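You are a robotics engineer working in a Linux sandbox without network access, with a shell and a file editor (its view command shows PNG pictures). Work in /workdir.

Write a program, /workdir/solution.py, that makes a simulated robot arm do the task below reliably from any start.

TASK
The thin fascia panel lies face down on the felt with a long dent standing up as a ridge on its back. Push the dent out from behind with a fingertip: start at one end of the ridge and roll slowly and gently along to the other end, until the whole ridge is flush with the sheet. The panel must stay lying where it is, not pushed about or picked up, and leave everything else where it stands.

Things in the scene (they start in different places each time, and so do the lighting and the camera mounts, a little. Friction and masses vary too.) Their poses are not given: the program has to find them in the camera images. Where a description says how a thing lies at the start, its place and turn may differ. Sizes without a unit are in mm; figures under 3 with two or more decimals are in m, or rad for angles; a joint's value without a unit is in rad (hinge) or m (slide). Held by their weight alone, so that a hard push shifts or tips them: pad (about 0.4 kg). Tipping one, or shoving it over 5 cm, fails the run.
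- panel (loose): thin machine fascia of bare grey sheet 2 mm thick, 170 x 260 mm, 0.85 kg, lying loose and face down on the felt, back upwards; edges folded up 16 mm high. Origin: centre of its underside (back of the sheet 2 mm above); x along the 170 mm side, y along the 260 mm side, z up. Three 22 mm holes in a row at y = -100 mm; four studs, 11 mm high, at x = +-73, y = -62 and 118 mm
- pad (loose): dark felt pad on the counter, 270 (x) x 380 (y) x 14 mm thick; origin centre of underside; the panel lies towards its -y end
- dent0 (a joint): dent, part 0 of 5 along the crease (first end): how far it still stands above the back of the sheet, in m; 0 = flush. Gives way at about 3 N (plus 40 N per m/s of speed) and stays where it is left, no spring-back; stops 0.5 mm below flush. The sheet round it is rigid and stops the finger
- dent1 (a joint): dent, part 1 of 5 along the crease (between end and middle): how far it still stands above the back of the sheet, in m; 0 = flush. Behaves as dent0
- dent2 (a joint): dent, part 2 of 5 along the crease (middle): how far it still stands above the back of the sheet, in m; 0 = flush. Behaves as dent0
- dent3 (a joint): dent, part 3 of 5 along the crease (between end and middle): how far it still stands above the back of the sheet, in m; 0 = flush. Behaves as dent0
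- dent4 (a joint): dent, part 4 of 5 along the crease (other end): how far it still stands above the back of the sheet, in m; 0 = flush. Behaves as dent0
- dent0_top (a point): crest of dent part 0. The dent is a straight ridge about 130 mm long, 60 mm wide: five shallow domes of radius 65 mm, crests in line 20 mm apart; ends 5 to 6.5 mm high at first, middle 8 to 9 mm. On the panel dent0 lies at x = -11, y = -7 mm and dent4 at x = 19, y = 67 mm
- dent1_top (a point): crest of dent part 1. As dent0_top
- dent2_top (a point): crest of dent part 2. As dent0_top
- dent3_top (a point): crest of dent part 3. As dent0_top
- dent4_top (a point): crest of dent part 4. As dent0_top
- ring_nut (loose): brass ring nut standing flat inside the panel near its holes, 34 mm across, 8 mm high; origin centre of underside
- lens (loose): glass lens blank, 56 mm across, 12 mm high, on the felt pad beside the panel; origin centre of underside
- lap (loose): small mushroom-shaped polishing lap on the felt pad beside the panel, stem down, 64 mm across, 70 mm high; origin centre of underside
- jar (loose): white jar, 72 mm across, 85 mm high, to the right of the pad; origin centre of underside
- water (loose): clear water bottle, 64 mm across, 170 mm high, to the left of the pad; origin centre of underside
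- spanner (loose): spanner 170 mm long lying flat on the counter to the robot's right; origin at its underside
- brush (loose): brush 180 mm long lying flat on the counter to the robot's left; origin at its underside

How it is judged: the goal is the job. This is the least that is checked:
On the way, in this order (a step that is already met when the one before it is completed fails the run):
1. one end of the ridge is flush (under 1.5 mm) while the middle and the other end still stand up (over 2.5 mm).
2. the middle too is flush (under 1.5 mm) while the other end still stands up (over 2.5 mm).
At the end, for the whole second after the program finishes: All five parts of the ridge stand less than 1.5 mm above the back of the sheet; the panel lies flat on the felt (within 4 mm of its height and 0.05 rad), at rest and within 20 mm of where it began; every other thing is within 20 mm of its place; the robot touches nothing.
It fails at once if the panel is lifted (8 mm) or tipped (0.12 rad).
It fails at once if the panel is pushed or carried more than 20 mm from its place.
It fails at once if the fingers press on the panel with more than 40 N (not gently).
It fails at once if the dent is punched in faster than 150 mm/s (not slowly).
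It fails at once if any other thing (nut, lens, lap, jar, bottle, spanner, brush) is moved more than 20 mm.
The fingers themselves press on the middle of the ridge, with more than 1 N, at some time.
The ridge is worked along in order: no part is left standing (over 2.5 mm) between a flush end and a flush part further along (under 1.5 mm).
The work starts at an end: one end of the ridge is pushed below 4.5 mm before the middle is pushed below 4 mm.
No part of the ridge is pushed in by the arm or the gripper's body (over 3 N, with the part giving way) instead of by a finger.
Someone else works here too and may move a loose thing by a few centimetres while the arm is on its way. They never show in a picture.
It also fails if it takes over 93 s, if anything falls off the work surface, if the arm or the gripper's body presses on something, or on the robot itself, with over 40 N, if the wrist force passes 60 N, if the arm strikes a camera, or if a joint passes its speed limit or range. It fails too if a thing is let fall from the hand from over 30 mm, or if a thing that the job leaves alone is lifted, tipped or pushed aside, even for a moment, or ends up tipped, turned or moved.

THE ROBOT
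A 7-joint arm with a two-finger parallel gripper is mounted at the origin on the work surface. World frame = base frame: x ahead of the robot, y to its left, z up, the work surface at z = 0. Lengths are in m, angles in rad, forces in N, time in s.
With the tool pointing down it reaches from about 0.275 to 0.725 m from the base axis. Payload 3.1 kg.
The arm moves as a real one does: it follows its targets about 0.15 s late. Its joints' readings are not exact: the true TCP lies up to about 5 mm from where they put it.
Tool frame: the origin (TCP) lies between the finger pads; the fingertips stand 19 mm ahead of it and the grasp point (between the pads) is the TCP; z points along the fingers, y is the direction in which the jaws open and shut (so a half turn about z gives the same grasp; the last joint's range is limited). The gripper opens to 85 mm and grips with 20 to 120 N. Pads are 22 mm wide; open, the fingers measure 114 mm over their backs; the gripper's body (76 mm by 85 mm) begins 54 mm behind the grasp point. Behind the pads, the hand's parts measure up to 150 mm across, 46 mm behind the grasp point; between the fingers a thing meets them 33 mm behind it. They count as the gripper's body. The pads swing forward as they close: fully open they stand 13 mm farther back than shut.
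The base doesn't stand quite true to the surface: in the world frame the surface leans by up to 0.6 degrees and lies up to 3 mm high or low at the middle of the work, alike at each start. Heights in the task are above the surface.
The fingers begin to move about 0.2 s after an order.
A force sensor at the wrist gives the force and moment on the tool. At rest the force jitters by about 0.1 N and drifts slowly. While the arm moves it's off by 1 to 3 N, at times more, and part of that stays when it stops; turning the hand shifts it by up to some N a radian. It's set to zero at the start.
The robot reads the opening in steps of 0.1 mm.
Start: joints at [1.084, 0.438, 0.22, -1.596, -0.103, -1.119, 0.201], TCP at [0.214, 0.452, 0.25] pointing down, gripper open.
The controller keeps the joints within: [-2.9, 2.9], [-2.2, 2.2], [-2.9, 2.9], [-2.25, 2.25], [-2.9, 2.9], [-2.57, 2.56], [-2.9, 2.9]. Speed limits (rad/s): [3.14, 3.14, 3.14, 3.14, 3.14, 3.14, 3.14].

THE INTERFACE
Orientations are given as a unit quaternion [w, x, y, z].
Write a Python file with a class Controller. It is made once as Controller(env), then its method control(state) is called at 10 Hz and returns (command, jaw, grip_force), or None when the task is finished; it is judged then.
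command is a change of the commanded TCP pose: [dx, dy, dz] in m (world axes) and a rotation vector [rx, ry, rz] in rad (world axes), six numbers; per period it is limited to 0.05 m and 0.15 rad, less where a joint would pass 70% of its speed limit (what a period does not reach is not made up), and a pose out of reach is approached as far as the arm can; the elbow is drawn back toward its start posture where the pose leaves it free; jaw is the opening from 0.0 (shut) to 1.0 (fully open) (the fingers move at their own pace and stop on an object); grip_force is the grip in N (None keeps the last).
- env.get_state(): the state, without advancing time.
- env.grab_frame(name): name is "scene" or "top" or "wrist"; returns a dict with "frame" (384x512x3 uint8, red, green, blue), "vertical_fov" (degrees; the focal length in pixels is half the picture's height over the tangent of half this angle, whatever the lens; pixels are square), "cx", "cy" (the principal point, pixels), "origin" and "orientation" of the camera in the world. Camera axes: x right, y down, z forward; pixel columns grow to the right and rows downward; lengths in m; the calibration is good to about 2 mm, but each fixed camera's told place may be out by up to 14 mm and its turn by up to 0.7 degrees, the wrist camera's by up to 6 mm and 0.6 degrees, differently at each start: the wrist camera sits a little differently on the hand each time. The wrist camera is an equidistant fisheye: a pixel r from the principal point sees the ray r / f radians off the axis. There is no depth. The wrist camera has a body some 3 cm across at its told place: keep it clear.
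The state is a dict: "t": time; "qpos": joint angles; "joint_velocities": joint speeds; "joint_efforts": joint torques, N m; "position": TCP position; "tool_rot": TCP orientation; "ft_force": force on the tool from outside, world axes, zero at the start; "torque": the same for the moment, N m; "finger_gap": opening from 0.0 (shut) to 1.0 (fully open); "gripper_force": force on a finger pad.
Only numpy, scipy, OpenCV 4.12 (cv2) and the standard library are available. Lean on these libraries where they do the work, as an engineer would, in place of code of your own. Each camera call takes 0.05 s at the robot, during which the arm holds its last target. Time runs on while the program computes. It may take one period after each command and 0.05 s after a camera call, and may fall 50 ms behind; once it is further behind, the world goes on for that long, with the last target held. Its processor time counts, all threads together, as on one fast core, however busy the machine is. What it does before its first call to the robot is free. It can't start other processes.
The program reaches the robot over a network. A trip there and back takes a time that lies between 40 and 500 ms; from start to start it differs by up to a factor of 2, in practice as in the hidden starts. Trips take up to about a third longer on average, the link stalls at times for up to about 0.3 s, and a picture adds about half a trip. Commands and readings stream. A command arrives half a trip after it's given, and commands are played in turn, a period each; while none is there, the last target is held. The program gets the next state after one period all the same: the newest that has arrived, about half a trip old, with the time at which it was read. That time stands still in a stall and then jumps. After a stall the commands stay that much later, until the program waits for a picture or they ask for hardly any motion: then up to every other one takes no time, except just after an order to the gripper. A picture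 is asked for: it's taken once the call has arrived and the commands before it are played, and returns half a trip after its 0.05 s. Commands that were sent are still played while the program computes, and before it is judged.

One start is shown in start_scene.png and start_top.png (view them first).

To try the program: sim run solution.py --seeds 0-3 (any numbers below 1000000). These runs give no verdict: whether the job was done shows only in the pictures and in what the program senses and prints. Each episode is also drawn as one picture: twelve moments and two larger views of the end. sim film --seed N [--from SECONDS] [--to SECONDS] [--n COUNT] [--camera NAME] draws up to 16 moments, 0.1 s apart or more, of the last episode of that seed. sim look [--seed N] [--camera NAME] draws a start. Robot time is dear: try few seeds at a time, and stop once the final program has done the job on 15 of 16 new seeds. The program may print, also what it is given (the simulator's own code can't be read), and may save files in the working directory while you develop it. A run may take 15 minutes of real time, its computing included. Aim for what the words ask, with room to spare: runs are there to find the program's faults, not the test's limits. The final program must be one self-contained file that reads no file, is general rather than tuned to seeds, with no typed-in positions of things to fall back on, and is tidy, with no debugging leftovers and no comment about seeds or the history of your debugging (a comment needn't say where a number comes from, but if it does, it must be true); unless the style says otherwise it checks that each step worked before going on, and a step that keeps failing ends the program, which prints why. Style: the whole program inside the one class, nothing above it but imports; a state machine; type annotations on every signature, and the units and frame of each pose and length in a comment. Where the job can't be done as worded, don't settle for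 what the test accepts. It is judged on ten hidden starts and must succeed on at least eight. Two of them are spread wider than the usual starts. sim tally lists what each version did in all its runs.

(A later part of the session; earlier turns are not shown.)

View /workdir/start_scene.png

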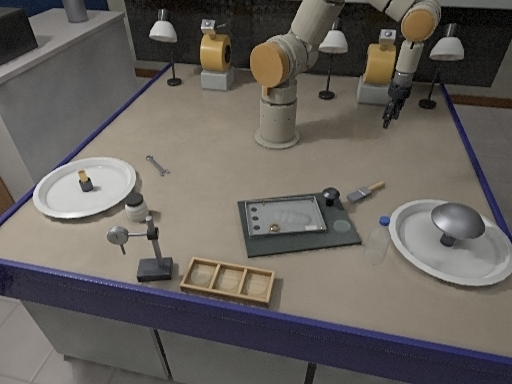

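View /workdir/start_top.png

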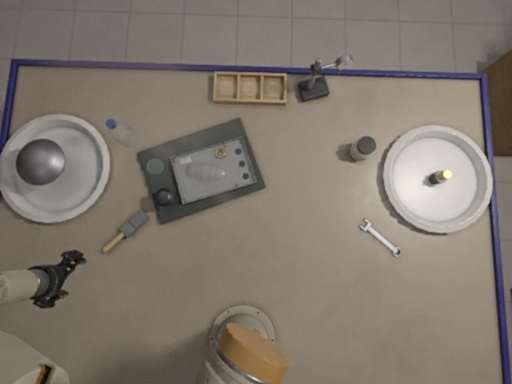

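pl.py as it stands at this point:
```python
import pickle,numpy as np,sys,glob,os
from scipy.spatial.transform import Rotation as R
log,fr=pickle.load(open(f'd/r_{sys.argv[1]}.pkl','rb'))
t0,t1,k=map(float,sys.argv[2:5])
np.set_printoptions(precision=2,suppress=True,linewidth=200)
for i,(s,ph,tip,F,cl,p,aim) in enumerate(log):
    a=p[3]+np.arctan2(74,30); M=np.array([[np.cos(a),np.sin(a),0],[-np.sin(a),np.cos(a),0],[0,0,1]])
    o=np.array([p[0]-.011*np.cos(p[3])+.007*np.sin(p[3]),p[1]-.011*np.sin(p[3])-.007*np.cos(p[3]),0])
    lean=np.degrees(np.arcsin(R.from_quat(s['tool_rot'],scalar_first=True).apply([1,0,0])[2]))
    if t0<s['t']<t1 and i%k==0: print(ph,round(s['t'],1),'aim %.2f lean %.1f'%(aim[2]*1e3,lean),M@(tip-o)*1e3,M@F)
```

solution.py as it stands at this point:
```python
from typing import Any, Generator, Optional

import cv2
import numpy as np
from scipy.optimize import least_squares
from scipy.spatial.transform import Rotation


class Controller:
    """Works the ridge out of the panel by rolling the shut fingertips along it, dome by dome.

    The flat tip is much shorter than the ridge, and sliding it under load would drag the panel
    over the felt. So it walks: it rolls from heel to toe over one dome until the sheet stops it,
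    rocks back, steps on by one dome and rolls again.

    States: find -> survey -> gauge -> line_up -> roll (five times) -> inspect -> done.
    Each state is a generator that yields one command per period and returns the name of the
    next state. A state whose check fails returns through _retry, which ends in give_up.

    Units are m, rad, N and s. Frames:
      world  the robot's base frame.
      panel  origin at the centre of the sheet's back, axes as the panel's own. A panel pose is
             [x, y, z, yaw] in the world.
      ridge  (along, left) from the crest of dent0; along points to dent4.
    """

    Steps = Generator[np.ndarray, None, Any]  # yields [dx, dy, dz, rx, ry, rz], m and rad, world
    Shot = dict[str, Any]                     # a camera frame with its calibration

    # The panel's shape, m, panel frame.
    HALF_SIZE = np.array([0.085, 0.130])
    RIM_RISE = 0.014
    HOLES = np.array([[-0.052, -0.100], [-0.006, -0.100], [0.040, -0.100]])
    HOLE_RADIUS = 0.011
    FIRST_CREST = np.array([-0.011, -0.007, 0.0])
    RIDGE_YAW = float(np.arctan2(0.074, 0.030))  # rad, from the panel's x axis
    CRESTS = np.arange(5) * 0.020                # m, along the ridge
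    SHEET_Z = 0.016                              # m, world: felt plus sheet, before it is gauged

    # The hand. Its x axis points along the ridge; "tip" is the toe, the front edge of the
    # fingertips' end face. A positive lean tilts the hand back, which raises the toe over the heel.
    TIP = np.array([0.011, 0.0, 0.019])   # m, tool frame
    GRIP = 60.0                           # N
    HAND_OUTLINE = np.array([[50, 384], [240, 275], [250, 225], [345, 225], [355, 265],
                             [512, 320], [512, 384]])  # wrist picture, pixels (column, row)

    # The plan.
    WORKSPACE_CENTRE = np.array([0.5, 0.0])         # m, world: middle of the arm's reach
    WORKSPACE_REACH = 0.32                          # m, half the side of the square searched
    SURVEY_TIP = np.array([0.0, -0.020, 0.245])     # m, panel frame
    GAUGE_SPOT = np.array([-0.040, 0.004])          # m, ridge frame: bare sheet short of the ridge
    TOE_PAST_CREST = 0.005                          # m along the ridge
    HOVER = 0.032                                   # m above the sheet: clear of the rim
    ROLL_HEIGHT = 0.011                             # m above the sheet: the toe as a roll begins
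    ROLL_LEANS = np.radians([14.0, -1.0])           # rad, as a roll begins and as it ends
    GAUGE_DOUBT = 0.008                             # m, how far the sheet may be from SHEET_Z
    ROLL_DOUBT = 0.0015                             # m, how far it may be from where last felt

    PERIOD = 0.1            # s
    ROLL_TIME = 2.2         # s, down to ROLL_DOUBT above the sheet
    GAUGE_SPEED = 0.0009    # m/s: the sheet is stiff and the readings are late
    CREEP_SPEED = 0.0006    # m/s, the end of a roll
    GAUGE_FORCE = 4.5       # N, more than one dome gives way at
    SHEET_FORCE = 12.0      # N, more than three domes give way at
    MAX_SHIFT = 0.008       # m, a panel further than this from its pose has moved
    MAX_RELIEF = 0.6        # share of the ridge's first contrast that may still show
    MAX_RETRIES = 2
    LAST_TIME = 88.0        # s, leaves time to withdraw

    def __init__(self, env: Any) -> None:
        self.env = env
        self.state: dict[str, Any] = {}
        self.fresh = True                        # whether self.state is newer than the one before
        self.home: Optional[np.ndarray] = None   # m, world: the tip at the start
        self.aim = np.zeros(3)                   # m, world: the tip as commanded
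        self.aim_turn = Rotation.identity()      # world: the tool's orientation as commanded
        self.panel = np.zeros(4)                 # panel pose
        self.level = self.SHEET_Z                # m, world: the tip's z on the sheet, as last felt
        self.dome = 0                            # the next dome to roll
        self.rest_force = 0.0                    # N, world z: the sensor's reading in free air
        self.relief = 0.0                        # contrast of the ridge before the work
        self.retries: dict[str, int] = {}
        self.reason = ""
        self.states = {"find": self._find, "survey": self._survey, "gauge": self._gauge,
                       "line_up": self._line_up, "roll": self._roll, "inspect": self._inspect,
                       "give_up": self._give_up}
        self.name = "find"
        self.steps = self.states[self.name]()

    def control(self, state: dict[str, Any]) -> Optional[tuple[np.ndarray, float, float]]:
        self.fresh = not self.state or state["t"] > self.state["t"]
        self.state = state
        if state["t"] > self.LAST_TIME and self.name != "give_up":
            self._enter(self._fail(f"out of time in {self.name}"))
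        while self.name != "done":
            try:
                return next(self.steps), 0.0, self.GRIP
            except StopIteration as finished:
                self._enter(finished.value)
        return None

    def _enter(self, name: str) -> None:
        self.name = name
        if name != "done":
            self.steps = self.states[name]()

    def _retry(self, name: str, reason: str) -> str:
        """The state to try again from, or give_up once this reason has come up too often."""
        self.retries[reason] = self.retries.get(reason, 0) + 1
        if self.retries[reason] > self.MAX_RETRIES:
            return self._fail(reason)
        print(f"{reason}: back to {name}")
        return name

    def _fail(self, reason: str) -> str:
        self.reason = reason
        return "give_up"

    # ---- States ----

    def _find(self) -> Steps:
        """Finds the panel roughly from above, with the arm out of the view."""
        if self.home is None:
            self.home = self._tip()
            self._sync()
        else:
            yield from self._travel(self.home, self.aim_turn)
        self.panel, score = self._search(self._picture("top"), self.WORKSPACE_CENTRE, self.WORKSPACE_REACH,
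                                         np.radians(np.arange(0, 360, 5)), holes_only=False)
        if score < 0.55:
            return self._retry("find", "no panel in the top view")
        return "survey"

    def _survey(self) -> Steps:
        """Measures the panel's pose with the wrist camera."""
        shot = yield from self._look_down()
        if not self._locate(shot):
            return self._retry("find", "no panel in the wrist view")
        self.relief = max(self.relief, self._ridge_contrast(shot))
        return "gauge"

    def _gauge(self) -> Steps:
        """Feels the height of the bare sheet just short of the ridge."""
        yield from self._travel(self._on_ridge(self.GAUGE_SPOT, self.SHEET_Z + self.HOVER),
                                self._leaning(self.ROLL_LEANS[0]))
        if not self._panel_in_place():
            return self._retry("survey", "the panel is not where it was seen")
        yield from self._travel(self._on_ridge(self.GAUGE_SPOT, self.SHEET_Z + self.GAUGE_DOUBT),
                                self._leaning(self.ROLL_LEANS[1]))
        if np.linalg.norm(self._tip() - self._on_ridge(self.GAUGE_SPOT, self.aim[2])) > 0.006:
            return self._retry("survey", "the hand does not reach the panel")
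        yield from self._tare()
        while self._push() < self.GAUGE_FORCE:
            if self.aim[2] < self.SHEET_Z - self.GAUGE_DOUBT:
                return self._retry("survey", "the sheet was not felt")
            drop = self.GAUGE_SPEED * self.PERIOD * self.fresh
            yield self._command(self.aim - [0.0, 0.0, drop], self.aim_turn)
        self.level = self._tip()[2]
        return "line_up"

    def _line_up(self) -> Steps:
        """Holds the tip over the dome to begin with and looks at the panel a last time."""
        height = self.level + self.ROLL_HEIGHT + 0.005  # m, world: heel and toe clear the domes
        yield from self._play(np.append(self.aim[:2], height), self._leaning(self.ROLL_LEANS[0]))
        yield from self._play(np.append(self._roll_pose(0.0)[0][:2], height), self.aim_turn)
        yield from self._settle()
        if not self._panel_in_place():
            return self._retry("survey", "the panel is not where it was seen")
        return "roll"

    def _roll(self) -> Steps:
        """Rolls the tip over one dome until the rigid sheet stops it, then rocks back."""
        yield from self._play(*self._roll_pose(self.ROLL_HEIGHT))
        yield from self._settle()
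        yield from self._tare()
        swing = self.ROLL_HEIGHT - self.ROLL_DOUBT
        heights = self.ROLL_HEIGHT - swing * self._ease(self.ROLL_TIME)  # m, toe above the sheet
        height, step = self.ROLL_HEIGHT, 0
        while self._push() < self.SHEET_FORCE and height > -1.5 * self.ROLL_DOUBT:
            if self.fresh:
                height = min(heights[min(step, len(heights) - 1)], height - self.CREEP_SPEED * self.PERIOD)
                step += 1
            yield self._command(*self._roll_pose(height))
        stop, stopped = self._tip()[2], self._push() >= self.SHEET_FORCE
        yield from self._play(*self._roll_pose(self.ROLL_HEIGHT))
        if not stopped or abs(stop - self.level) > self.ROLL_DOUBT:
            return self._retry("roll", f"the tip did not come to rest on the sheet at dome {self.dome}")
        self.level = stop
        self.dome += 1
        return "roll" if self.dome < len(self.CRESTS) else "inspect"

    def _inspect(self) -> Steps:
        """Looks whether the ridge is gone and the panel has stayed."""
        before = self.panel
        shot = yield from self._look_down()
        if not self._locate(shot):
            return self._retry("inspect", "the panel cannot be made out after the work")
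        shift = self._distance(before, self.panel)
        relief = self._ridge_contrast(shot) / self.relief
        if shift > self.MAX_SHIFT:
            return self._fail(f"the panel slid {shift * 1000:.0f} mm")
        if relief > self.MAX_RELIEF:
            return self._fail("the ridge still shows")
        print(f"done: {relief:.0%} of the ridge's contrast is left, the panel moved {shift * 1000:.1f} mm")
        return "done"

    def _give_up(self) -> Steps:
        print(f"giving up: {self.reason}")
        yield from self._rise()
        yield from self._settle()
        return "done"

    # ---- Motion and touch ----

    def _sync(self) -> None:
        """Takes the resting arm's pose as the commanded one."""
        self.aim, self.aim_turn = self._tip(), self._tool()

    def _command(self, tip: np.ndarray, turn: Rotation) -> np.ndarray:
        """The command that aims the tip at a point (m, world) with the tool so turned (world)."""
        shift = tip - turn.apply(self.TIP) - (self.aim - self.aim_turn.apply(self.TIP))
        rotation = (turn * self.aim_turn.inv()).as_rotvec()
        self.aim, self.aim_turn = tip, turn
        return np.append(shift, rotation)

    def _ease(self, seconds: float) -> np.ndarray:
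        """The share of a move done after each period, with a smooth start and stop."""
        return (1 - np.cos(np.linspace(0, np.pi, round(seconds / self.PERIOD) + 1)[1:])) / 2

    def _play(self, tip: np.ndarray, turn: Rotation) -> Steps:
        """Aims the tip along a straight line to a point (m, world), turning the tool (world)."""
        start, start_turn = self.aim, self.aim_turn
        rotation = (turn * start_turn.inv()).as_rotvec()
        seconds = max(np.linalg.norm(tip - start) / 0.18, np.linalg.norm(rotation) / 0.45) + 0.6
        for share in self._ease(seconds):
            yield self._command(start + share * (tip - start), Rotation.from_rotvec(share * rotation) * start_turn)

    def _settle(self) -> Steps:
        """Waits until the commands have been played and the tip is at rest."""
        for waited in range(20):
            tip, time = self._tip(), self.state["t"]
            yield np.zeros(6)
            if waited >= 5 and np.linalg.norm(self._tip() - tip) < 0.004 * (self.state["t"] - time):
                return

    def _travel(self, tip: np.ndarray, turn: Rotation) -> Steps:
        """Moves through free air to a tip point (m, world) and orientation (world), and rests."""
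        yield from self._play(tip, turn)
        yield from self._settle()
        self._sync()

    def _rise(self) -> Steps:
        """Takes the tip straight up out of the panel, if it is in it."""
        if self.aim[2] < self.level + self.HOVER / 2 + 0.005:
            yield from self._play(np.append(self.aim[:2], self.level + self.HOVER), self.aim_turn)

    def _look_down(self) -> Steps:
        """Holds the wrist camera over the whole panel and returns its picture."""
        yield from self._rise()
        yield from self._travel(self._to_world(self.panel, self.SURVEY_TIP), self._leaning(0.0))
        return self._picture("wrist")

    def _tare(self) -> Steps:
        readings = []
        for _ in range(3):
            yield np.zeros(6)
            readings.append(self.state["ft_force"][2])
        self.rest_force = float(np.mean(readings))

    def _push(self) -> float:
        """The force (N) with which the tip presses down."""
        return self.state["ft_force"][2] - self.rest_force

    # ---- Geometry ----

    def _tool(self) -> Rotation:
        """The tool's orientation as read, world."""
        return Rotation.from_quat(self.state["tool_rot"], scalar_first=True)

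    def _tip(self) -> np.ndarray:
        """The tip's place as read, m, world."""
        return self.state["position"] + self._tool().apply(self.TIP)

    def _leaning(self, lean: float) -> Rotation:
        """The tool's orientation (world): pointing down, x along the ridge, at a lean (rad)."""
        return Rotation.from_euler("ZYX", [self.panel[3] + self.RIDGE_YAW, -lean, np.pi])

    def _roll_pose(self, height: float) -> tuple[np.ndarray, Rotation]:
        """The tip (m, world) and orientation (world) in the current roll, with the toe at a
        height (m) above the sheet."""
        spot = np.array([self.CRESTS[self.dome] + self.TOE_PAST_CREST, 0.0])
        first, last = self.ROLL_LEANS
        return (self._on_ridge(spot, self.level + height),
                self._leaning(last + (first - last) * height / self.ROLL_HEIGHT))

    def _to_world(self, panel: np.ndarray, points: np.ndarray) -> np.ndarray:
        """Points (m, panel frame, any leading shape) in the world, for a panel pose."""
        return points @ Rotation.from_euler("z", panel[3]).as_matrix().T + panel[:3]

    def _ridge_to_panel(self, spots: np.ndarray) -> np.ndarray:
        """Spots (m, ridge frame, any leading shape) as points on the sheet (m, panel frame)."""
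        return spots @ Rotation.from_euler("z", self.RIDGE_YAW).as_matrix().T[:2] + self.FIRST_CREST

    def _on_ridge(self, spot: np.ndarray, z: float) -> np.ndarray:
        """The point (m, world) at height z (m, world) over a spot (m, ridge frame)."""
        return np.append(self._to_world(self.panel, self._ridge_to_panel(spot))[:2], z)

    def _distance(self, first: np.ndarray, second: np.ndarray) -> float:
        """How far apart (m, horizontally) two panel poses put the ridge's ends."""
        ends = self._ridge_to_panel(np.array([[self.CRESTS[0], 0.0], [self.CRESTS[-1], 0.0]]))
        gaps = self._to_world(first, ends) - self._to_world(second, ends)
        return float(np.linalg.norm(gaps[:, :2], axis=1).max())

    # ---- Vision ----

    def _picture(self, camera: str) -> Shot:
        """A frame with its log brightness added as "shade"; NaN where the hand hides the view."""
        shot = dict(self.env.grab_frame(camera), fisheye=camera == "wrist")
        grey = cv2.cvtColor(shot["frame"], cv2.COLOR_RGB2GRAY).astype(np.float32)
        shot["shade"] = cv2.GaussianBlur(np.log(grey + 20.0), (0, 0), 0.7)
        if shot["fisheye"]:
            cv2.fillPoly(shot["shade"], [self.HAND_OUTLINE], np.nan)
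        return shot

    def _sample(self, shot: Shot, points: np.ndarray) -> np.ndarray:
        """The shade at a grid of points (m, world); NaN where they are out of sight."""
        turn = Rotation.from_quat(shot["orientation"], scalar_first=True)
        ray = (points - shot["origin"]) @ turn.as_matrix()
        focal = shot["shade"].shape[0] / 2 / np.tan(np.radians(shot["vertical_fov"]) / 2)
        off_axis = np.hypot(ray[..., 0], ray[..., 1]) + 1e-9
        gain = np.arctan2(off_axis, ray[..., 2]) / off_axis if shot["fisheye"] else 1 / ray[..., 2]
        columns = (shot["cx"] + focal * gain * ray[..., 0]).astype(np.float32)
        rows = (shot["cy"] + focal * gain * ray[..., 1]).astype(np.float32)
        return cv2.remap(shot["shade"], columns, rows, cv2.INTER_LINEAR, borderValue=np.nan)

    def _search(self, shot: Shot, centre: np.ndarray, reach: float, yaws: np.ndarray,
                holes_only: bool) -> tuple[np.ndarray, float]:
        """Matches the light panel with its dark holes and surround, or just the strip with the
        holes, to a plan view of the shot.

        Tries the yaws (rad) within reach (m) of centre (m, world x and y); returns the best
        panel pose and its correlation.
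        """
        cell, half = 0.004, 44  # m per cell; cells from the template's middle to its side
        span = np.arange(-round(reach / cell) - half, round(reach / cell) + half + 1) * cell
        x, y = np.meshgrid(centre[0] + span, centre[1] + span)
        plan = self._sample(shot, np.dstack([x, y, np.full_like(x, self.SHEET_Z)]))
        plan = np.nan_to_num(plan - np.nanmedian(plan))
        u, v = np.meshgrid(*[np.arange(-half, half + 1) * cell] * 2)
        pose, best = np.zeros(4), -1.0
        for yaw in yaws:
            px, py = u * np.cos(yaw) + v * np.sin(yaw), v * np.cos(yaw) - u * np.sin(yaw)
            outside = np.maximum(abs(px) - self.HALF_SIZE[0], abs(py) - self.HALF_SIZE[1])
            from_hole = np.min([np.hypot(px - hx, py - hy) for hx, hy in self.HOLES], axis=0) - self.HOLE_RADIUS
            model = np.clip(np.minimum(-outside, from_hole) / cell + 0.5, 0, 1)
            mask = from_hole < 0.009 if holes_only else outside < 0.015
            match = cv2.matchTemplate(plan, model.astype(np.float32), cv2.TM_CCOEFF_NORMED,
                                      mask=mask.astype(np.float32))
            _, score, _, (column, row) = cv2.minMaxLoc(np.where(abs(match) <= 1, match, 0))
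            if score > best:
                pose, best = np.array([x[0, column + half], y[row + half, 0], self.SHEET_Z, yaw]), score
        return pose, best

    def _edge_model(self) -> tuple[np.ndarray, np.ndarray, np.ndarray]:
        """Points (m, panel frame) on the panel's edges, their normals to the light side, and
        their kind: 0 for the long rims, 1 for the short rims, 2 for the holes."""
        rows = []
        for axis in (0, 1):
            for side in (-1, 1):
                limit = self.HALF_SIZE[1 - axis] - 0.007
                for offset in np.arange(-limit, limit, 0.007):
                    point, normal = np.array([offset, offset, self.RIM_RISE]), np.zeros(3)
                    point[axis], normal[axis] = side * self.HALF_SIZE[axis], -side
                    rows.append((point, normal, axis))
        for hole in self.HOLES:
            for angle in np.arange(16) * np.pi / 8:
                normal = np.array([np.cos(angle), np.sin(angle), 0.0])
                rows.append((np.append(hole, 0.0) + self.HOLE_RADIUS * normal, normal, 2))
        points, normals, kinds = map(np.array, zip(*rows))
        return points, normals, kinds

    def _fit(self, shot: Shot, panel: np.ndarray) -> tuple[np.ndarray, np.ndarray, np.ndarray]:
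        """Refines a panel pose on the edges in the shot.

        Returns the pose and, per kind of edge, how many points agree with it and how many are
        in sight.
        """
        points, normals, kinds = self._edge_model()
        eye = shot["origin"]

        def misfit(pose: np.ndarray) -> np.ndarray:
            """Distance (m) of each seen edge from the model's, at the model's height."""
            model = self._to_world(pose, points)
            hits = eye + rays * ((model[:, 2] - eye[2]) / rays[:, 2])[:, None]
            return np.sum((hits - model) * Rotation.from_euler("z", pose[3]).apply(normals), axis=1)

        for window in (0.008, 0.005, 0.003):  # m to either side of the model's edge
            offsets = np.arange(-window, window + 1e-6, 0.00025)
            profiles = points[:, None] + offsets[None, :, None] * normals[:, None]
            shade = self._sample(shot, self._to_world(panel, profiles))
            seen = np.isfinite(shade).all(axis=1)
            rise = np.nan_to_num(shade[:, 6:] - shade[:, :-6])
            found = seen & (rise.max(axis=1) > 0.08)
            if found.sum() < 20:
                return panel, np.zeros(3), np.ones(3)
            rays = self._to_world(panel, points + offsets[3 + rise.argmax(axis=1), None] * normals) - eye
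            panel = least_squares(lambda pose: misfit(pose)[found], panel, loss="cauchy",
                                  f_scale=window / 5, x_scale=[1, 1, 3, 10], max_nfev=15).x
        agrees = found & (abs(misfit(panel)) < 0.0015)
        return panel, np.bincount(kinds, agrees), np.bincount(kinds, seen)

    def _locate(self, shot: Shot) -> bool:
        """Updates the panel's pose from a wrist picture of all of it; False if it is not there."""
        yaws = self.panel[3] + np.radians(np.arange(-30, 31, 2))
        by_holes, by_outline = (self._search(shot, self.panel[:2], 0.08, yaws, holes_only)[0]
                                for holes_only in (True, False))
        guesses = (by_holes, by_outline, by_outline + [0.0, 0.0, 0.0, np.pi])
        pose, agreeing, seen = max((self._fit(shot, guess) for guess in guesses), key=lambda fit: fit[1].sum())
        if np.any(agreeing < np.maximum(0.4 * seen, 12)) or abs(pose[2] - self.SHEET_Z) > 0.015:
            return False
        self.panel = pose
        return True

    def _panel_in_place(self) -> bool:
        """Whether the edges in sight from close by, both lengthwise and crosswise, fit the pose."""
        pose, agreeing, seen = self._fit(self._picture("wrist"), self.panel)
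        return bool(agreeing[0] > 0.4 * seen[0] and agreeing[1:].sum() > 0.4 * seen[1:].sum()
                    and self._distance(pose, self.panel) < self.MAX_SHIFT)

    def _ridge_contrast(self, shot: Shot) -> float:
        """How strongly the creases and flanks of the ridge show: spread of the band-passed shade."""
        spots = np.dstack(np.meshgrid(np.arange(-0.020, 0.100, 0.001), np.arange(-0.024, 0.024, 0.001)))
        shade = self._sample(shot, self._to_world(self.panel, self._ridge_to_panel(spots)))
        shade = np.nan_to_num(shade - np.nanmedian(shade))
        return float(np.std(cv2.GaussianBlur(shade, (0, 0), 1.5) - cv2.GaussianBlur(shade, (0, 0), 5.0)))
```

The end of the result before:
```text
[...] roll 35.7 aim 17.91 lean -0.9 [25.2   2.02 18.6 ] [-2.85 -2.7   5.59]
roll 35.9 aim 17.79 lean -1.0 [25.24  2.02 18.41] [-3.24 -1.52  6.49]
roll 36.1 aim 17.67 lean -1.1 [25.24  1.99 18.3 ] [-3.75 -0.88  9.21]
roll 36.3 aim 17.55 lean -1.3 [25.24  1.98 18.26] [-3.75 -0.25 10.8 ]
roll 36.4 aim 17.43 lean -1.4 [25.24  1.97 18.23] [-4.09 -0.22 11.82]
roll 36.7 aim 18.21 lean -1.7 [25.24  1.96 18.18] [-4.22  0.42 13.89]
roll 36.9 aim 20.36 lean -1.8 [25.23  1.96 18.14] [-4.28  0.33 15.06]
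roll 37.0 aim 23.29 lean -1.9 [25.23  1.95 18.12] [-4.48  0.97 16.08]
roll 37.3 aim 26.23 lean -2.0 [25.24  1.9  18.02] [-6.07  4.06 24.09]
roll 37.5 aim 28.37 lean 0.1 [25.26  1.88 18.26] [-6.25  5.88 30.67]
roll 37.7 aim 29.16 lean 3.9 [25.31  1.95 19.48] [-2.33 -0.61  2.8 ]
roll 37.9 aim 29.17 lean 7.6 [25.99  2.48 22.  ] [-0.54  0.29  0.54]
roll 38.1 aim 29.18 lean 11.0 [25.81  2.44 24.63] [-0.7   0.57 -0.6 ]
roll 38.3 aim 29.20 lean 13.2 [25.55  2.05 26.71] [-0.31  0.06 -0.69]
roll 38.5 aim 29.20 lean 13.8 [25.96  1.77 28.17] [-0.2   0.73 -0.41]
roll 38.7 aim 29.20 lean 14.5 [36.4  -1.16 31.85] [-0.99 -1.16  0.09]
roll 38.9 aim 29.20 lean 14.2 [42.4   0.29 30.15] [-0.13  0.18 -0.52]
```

```bash
cd /workdir; cat > ed.py <<'E'
s=open('solution.py').read()
def rep(a,b):
    global s
    assert s.count(a)==1,a
    s=s.replace(a,b)
def between(a,b,new):
    global s
    i=s.index(a); j=s.index(b,i); s=s[:i]+new+s[j:]
rep("    rocks back, steps on by one dome and rolls again.","    lifts, steps on by one dome and rolls again.")
rep('''    ROLL_HEIGHT = ''','''    STEP_HEIGHT = 0.015                             # m above the sheet: clear of the domes
    ROLL_HEIGHT = ''')
rep('''        self.level = self._tip()[2]
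        return "line_up"''','''        self.level, self.gauged = self._tip()[2], True
        yield from self._rise(self.STEP_HEIGHT)
        return "line_up"''')
rep('''        self.dome = 0 ''','''        self.gauged = False
        self.dome = 0 ''')
rep('''        return "gauge"
''','''        return "line_up" if self.gauged else "gauge"
''')
between('        height = self.level + self.ROLL_HEIGHT + 0.005','        if not self._panel_in','''        tip, turn = self._roll_pose(self.ROLL_HEIGHT)
        if self.aim[2] > self.level + self.HOVER:
            yield from self._travel(np.append(tip[:2], self.level + self.HOVER), turn)
        yield from self._play(np.append(tip[:2], self.level + self.STEP_HEIGHT), turn)
        yield from self._settle()
''')
rep("stops it, then rocks back.","stops it, then lifts it off.")
rep('''self.SHEET_FORCE
        yield from self._play(*self._roll_pose(self.ROLL_HEIGHT))
''','''self.SHEET_FORCE
        yield from self._rise(self.STEP_HEIGHT)
''')
between('    def _rise(','    def _look_down','''    def _rise(self, height: float) -> Steps:
        """Takes the tip straight up to a height (m) above the sheet, if it is lower.

        Contact is always left this way: in any other move the joints come unstuck one after
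        another, which can drive the tip into the sheet.
        """
        if self.aim[2] < self.level + height:
            yield from self._play(np.append(self.aim[:2], self.level + height), self.aim_turn)
            yield from [np.zeros(6)] * 2

''')
s=s.replace("self._rise()","self._rise(self.HOVER)")
open('solution.py','w').write(s)
E
python3 ed.py; python3 mkdev.py close; sim run dev.py --seeds 11,13,14 || sim run dev.py --seeds 11-13
```

```text
seed 11: ran (78.58 s, 0.72 s of it while the program computed)
  peaks (forces smoothed over 0.04 s; joint_speed as a share of its limit): {'wrist_N': 15.96, 'joint_speed': 0.26}
  printed:
    search [ 444. -108.   16.  305.] 0.92
    0.0 survey 16.00 | fit survey [ 456.4 -115.7   18.1  304.2] [70. 28. 44.] [70. 28. 48.]
    fit survey [ 456.4 -115.7   18.1  304.2] [70. 28. 44.] [70. 28. 48.]
    5.8 gauge 16.00 | fit gauge [ 456.8 -114.4   16.3  304. ] [52.  3. 14.] [52.  3. 15.]
    20.3 line_up 17.56 | fit line_up [ 456.5 -114.6   15.8  304. ] [47.  8.  0.] [47.  8.  0.]
    22.1 roll 17.56 | 30.4 roll 18.04 | 40.5 roll 18.20 | 50.5 roll 18.43 | 60.2 roll 18.68 | 70.2 inspect 18.82 | fit inspect [ 456.2 -115.8   18.3  304.1] [71. 28. 36.] [71. 28. 44.]
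    fit inspect [ 456.2 -115.8   18.4  304.1] [71. 28. 37.] [71. 28. 44.]
    done: 34% of the ridge's contrast is left, the panel moved 0.2 mm
    73.8 done 18.82 | 76.7 done 18.82 | id 275091
    gauge Fz 13.5 Fh 2.8; line_up Fz 1.3 Fh 1.4; roll Fz 15.7 Fh 5.6; 
seed 13: ran (74.64 s, 0.78 s of it while the program computed)
  peaks (forces smoothed over 0.04 s; joint_speed as a share of its limit): {'wrist_N': 15.58, 'joint_speed': 0.21}
  printed:
    search [616. 124.  16.   0.] 0.88
    0.0 survey 16.00 | fit survey [608.  114.4  22.3  -1.1] [72. 25. 33.] [72. 27. 35.]
    fit survey [608.  114.4  22.2  -1.1] [72. 25. 34.] [72. 27. 35.]
    5.3 gauge 16.00 | fit gauge [606.9 112.6  22.4  -1.2] [52.  3. 12.] [52.  3. 13.]
    17.8 line_up 18.74 | fit line_up [606.8 111.4  21.5  -1.1] [46.  8.  0.] [46.  8.  0.]
    19.7 roll 18.74 | 29.1 roll 18.71 | 38.4 roll 18.72 | 47.6 roll 18.75 | 57.1 roll 18.76 | 66.5 inspect 18.75 | fit inspect [608.1 114.1  22.8  -1.1] [72. 28. 40.] [72. 28. 43.]
    fit inspect [608.1 114.1  22.8  -1.1] [72. 28. 39.] [72. 28. 43.]
    done: 19% of the ridge's contrast is left, the panel moved 0.4 mm
    69.8 done 18.75 | 72.8 done 18.75 | id 306666
    gauge Fz 10.9 Fh 2.1; line_up Fz 1.9 Fh 1.8; roll Fz 15.4 Fh 5.3; 
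seed 14: ran (72.4 s, 0.72 s of it while the program computed)
  peaks (forces smoothed over 0.04 s; joint_speed as a share of its limit): {'wrist_N': 14.9, 'joint_speed': 0.26}
  printed:
    search [ 544. -164.   16.   25.] 0.84
    0.0 survey 16.00 | fit survey [ 547.7 -178.7   22.2   23.7] [72. 26. 29.] [72. 26. 31.]
    fit survey [ 547.7 -178.7   22.2   23.7] [72. 26. 29.] [72. 26. 31.]
    6.4 gauge 16.00 | fit gauge [ 547.4 -178.3   20.    23.9] [50.  0.  8.] [50.  3. 15.]
    17.3 line_up 20.02 | fit line_up [ 548.5 -180.1   19.5   23.9] [46.  8.  0.] [46.  8.  0.]
    19.1 roll 20.02 | 28.8 roll 19.56 | 38.6 roll 19.49 | 48.3 roll 19.35 | 57.1 roll 19.28 | 64.4 inspect 19.29 | fit inspect [ 547.7 -179.1   22.3   23.7] [72. 28. 39.] [72. 28. 44.]
    fit inspect [ 547.7 -179.    22.3   23.7] [72. 28. 40.] [72. 28. 44.]
    done: 18% of the ridge's contrast is left, the panel moved 0.3 mm
    67.8 done 19.29 | 70.7 done 19.29 | id 302551
    gauge Fz 10.2 Fh 2.4; line_up Fz 0.5 Fh 1.5; roll Fz 14.4 Fh 4.6; 
seed 11 drawn, picture: /workdir/pics/film_15_11.png
seed 13 drawn, picture: /workdir/pics/film_15_13.png
seed 14 drawn, picture: /workdir/pics/film_15_14.png
3 run
```

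```bash
cd /workdir; cat > show.py <<'E'
import pickle,cv2,numpy as np,sys
rows=[]
for i in sys.argv[1:]:
    log,fr=pickle.load(open(f'd/r_{i}.pkl','rb'))
    rows.append(np.hstack([f[1]['frame'][...,::-1] for f in (fr[1],fr[2],fr[3],fr[-1])]))
cv2.imwrite('m.png',np.vstack(rows))
E
python3 show.py 275091 306666 302551; python3 pl.py 302551 18 39 3
```

View /workdir/m.png

```text
line_up 18.1 aim 35.02 lean 3.6 [-26.26   3.66  34.34] [-0.61 -1.36  0.04]
line_up 18.3 aim 35.02 lean 8.6 [-11.86   1.05  36.16] [-0.84  0.11 -0.86]
line_up 18.6 aim 35.02 lean 13.1 [ 2.2  0.9 33.8] [0.27 0.1  0.01]
line_up 19.0 aim 35.02 lean 14.0 [ 5.65  0.54 33.89] [-0.44 -0.12 -0.09]
roll 19.6 aim 33.02 lean 14.1 [ 5.98  0.21 33.85] [ 0.02 -0.15  0.26]
roll 19.9 aim 31.02 lean 14.1 [ 5.46  0.85 33.24] [ 0.27 -0.69  0.69]
roll 20.2 aim 31.02 lean 14.1 [ 5.06  1.96 30.53] [ 0.04 -0.4   0.26]
roll 20.3 aim 31.02 lean 14.1 [ 4.81  1.72 30.  ] [ 0.03 -0.24 -0.18]
roll 20.8 aim 31.02 lean 14.1 [ 5.57  0.62 29.89] [-0.02 -0.25 -0.12]
roll 21.1 aim 30.59 lean 14.1 [ 5.61  0.64 29.9 ] [ 0.31 -0.13 -0.53]
roll 21.4 aim 29.38 lean 13.9 [ 5.33 -0.15 29.54] [ 0.11 -0.38 -0.31]
roll 21.7 aim 27.60 lean 12.9 [ 6.34  0.2  26.64] [-1.2  -2.34  2.82]
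roll 22.0 aim 25.59 lean 11.0 [ 6.21  0.91 26.78] [ 0.1  -0.74 -0.39]
roll 22.3 aim 23.70 lean 8.2 [ 5.79  0.59 25.39] [-0.03 -0.33  0.14]
roll 22.6 aim 22.27 lean 5.8 [ 5.92  0.5  23.86] [1.29 0.1  2.95]
roll 22.9 aim 21.56 lean 3.1 [ 6.01  0.36 22.02] [1.45 0.94 5.66]
roll 23.2 aim 21.38 lean 1.7 [ 6.05  0.32 21.06] [1.44 0.9  5.62]
roll 23.5 aim 21.20 lean 1.1 [ 6.06  0.29 20.62] [1.37 1.23 5.72]
roll 23.8 aim 21.02 lean 0.8 [ 6.05  0.27 20.41] [1.65 1.01 5.41]
roll 24.1 aim 20.84 lean 0.6 [ 6.06  0.26 20.24] [1.79 1.05 5.33]
roll 24.4 aim 20.66 lean 0.3 [ 6.05  0.25 20.11] [1.71 1.26 6.03]
roll 24.7 aim 20.48 lean 0.1 [ 6.06  0.23 20.01] [1.82 1.22 6.61]
roll 25.0 aim 20.30 lean -0.2 [ 6.07  0.21 19.93] [2.54 1.58 6.93]
roll 25.3 aim 20.12 lean -0.4 [ 6.07  0.2  19.87] [2.48 1.69 7.69]
roll 25.6 aim 19.94 lean -0.7 [ 6.08  0.19 19.81] [2.62 2.27 8.23]
roll 25.9 aim 19.76 lean -0.9 [ 6.08  0.18 19.78] [2.96 2.35 8.74]
roll 26.2 aim 19.58 lean -1.1 [ 6.08  0.16 19.74] [3.15 2.46 9.32]
roll 26.5 aim 19.40 lean -1.4 [ 6.09  0.15 19.72] [3.19 2.67 9.42]
roll 26.8 aim 19.22 lean -1.6 [ 6.09  0.13 19.71] [2.74 2.87 9.27]
roll 27.1 aim 19.04 lean -1.9 [ 6.04  0.08 19.69] [2.76 2.9  8.46]
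roll 27.4 aim 18.86 lean -2.1 [ 5.82 -0.16 19.7 ] [1.58 1.69 5.66]
roll 27.7 aim 18.68 lean -2.4 [ 5.5  -0.62 19.74] [0.55 0.96 2.63]
roll 28.0 aim 18.50 lean -2.6 [ 5.16 -0.94 19.69] [0.57 0.04 3.23]
roll 28.3 aim 24.92 lean -2.9 [ 5.14 -0.96 19.53] [ 2.65  1.2  12.72]
roll 28.6 aim 34.20 lean -3.1 [ 5.15 -0.96 19.52] [ 1.95  0.81 12.4 ]
roll 28.8 aim 35.02 lean -3.1 [ 5.22  0.7  20.41] [ 0.13  0.35 -0.72]
roll 29.2 aim 34.46 lean -3.1 [ 7.11  0.27 33.01] [-0.25 -0.56  0.1 ]
roll 29.5 aim 33.06 lean -2.5 [ 7.41  2.16 32.73] [ 0.15 -0.52  0.18]
roll 29.8 aim 31.52 lean 1.1 [10.45  1.1  32.58] [ 0.47 -0.51 -0.47]
roll 30.1 aim 30.63 lean 6.6 [14.91 -1.17 35.41] [-0.01  0.32 -0.3 ]
roll 30.4 aim 30.56 lean 11.9 [22.    0.45 30.72] [-0.42  0.56  0.41]
roll 30.7 aim 30.56 lean 13.9 [25.21  0.59 29.41] [-0.71 -0.67  0.19]
roll 31.0 aim 30.56 lean 14.1 [26.02  0.29 29.48] [ 0.18 -0.29  0.33]
roll 31.3 aim 30.37 lean 14.1 [26.25  0.01 29.43] [ 0.07 -0.3  -0.33]
roll 31.6 aim 29.40 lean 14.1 [24.88  0.81 29.35] [ 0.46 -0.19 -0.21]
roll 31.9 aim 27.78 lean 13.6 [25.11 -0.08 28.58] [ 0.09 -0.22 -0.2 ]
roll 32.2 aim 26.49 lean 11.8 [26.34  1.23 26.21] [-0.76 -0.67 -0.61]
roll 32.5 aim 24.47 lean 10.1 [25.64  0.52 26.25] [ 0.12  0.47 -0.26]
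roll 32.8 aim 22.70 lean 7.4 [25.31  0.64 24.71] [-1.73  1.09  1.88]
roll 33.1 aim 21.49 lean 4.9 [25.44  0.54 22.97] [-1.5   1.4   5.42]
roll 33.4 aim 21.05 lean 2.6 [25.53  0.46 21.34] [-1.68  2.4   5.13]
roll 33.7 aim 20.87 lean 1.4 [25.58  0.39 20.82] [-1.58  2.11  5.68]
roll 34.0 aim 20.69 lean 1.0 [25.58  0.38 20.62] [-1.55  2.11  5.38]
roll 34.3 aim 20.51 lean 0.7 [25.58  0.37 20.5 ] [-1.16  2.41  5.42]
roll 34.6 aim 20.33 lean 0.5 [25.59  0.35 20.4 ] [-1.21  2.31  5.35]
roll 34.9 aim 20.15 lean 0.2 [25.59  0.35 20.33] [-1.01  2.16  5.72]
roll 35.2 aim 19.97 lean -0.0 [25.6   0.33 20.26] [-0.98  2.28  5.34]
roll 35.5 aim 19.79 lean -0.3 [25.6   0.31 20.21] [-0.86  2.58  5.55]
roll 35.8 aim 19.61 lean -0.5 [25.61  0.28 20.18] [-0.96  2.53  5.32]
roll 36.1 aim 19.43 lean -0.8 [25.62  0.23 20.17] [-1.    2.98  4.93]
roll 36.4 aim 19.25 lean -1.0 [25.62  0.03 20.18] [-0.61  2.56  5.01]
roll 36.7 aim 19.07 lean -1.3 [25.57 -0.83 20.23] [0.25 1.27 2.09]
roll 37.0 aim 18.89 lean -1.5 [25.54 -0.85 19.59] [1.44 1.24 8.63]
roll 37.3 aim 18.71 lean -1.7 [25.55 -0.87 19.55] [ 1.51  1.53 10.25]
roll 37.6 aim 18.53 lean -2.0 [25.54 -0.88 19.5 ] [ 1.56  2.17 11.81]
roll 37.9 aim 24.76 lean -2.2 [25.55 -0.89 19.46] [ 2.08  2.15 13.97]
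roll 38.2 aim 33.77 lean -2.4 [25.56 -0.89 19.45] [ 2.11  1.92 13.04]
roll 38.5 aim 34.56 lean -2.5 [24.9   1.   24.17] [ 0.53 -0.46 -0.31]
roll 38.8 aim 33.96 lean -2.4 [27.17  0.06 32.72] [-0.01 -0.49 -0.51]
```

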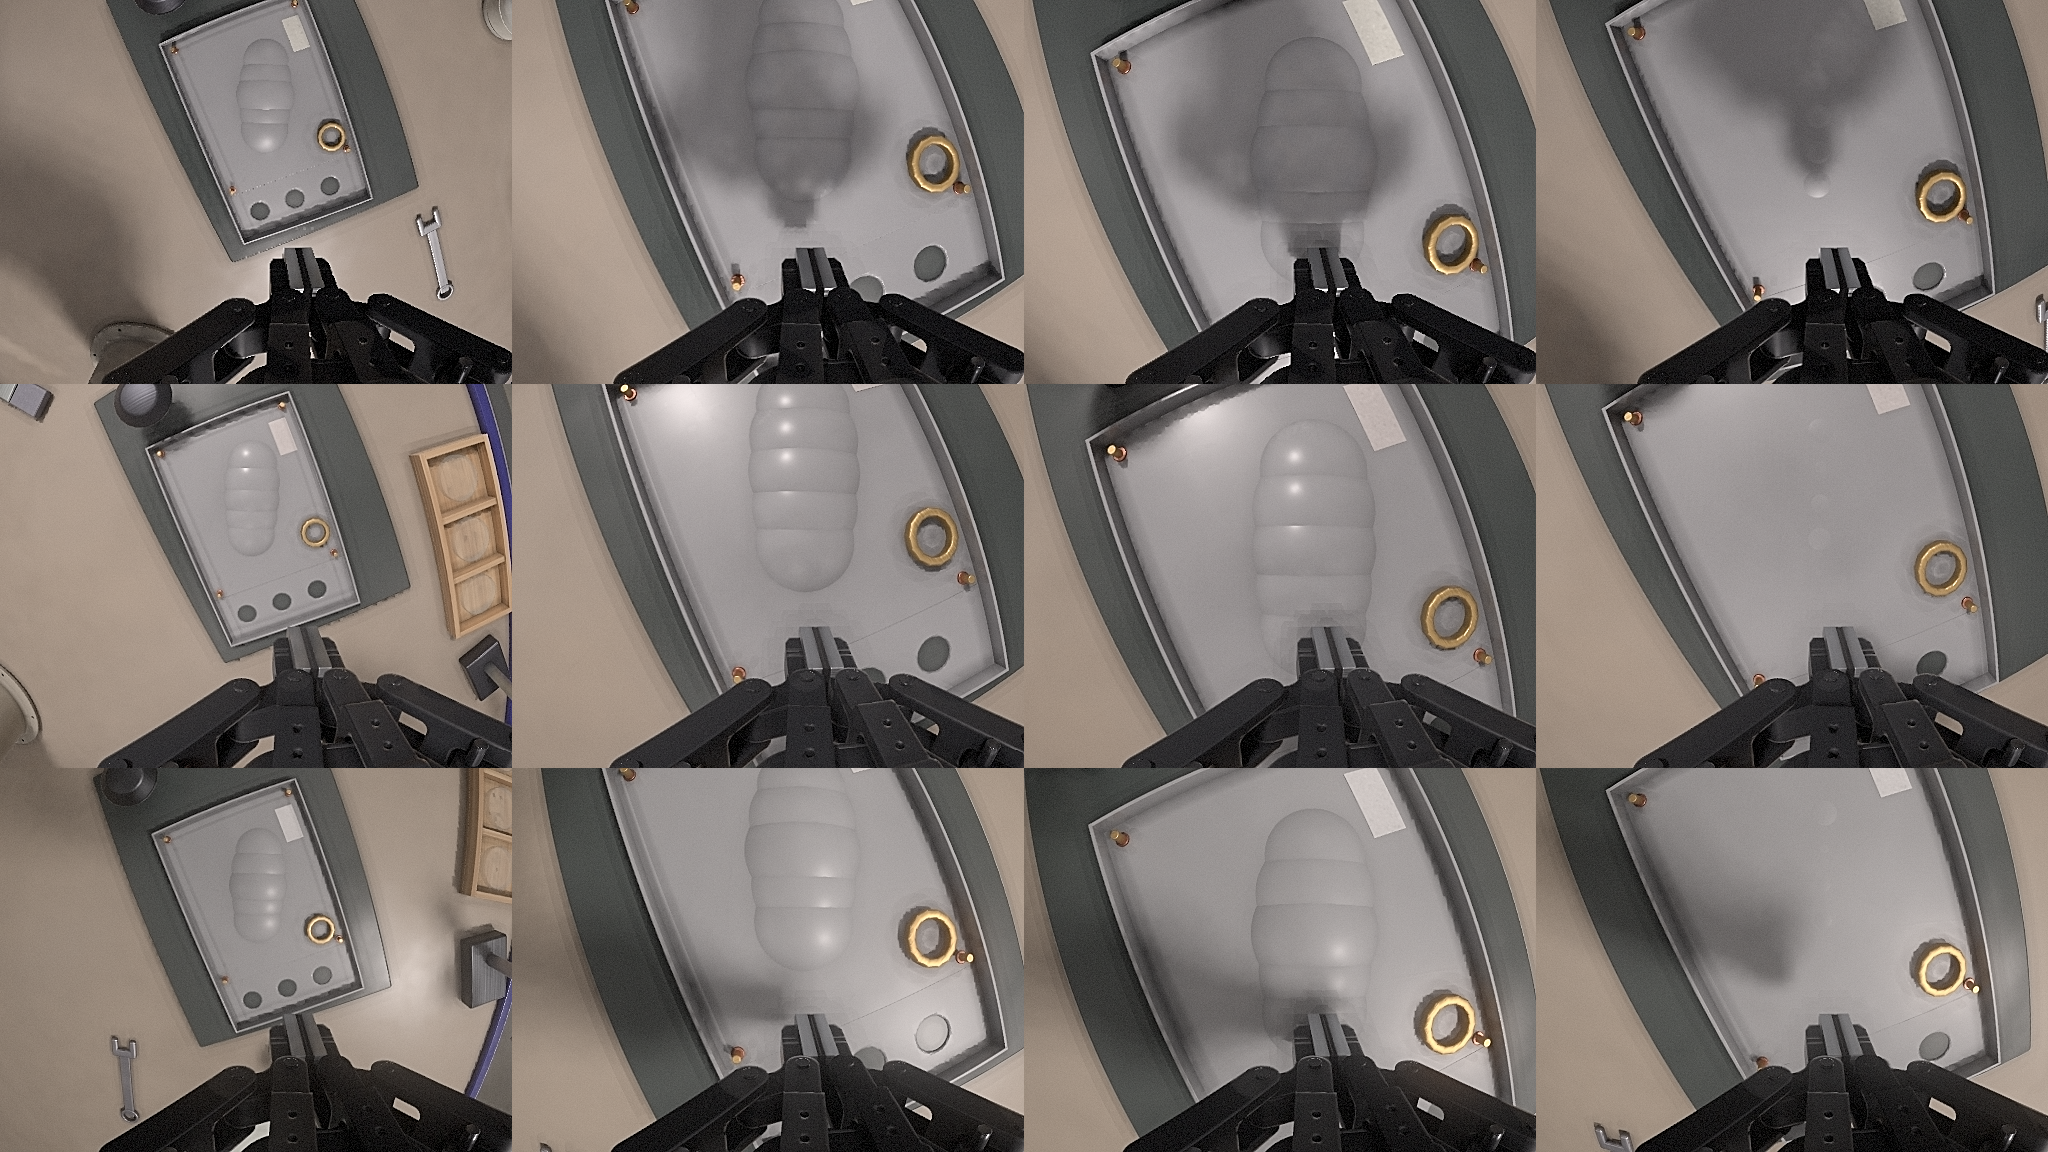

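```bash
cd /workdir; cat > trk.py <<'E'
import pickle,numpy as np,sys,cv2
ids=sys.argv[1:]
W=1800;H=330;im=np.full((H*len(ids),W,3),255,np.uint8)
for k,i in enumerate(ids):
    log,fr=pickle.load(open(f'd/r_{i}.pkl','rb'))
    t=np.array([l[0]['t'] for l in log]); z=np.array([l[2][2] for l in log])*1e3; a=np.array([l[6][2] for l in log])*1e3; F=np.array([l[3] for l in log])
    def P(y,c): cv2.polylines(im[k*H:(k+1)*H],[np.c_[(t-8)*W/66,H-y].astype('i4')],False,c,1,cv2.LINE_AA)
    for g in range(0,H,30): cv2.line(im,(0,k*H+g),(W,k*H+g),(230,230,230))
    P((z-15)*30,(255,0,0));P((a-15)*30,(0,160,0));P(F[:,2]*10+1,(0,0,255))
    cv2.line(im,(0,k*H),(W,k*H),(0,0,0))
cv2.imwrite('m.png',im)
E
python3 trk.py 275091 306666 302551
```

View /workdir/m.png

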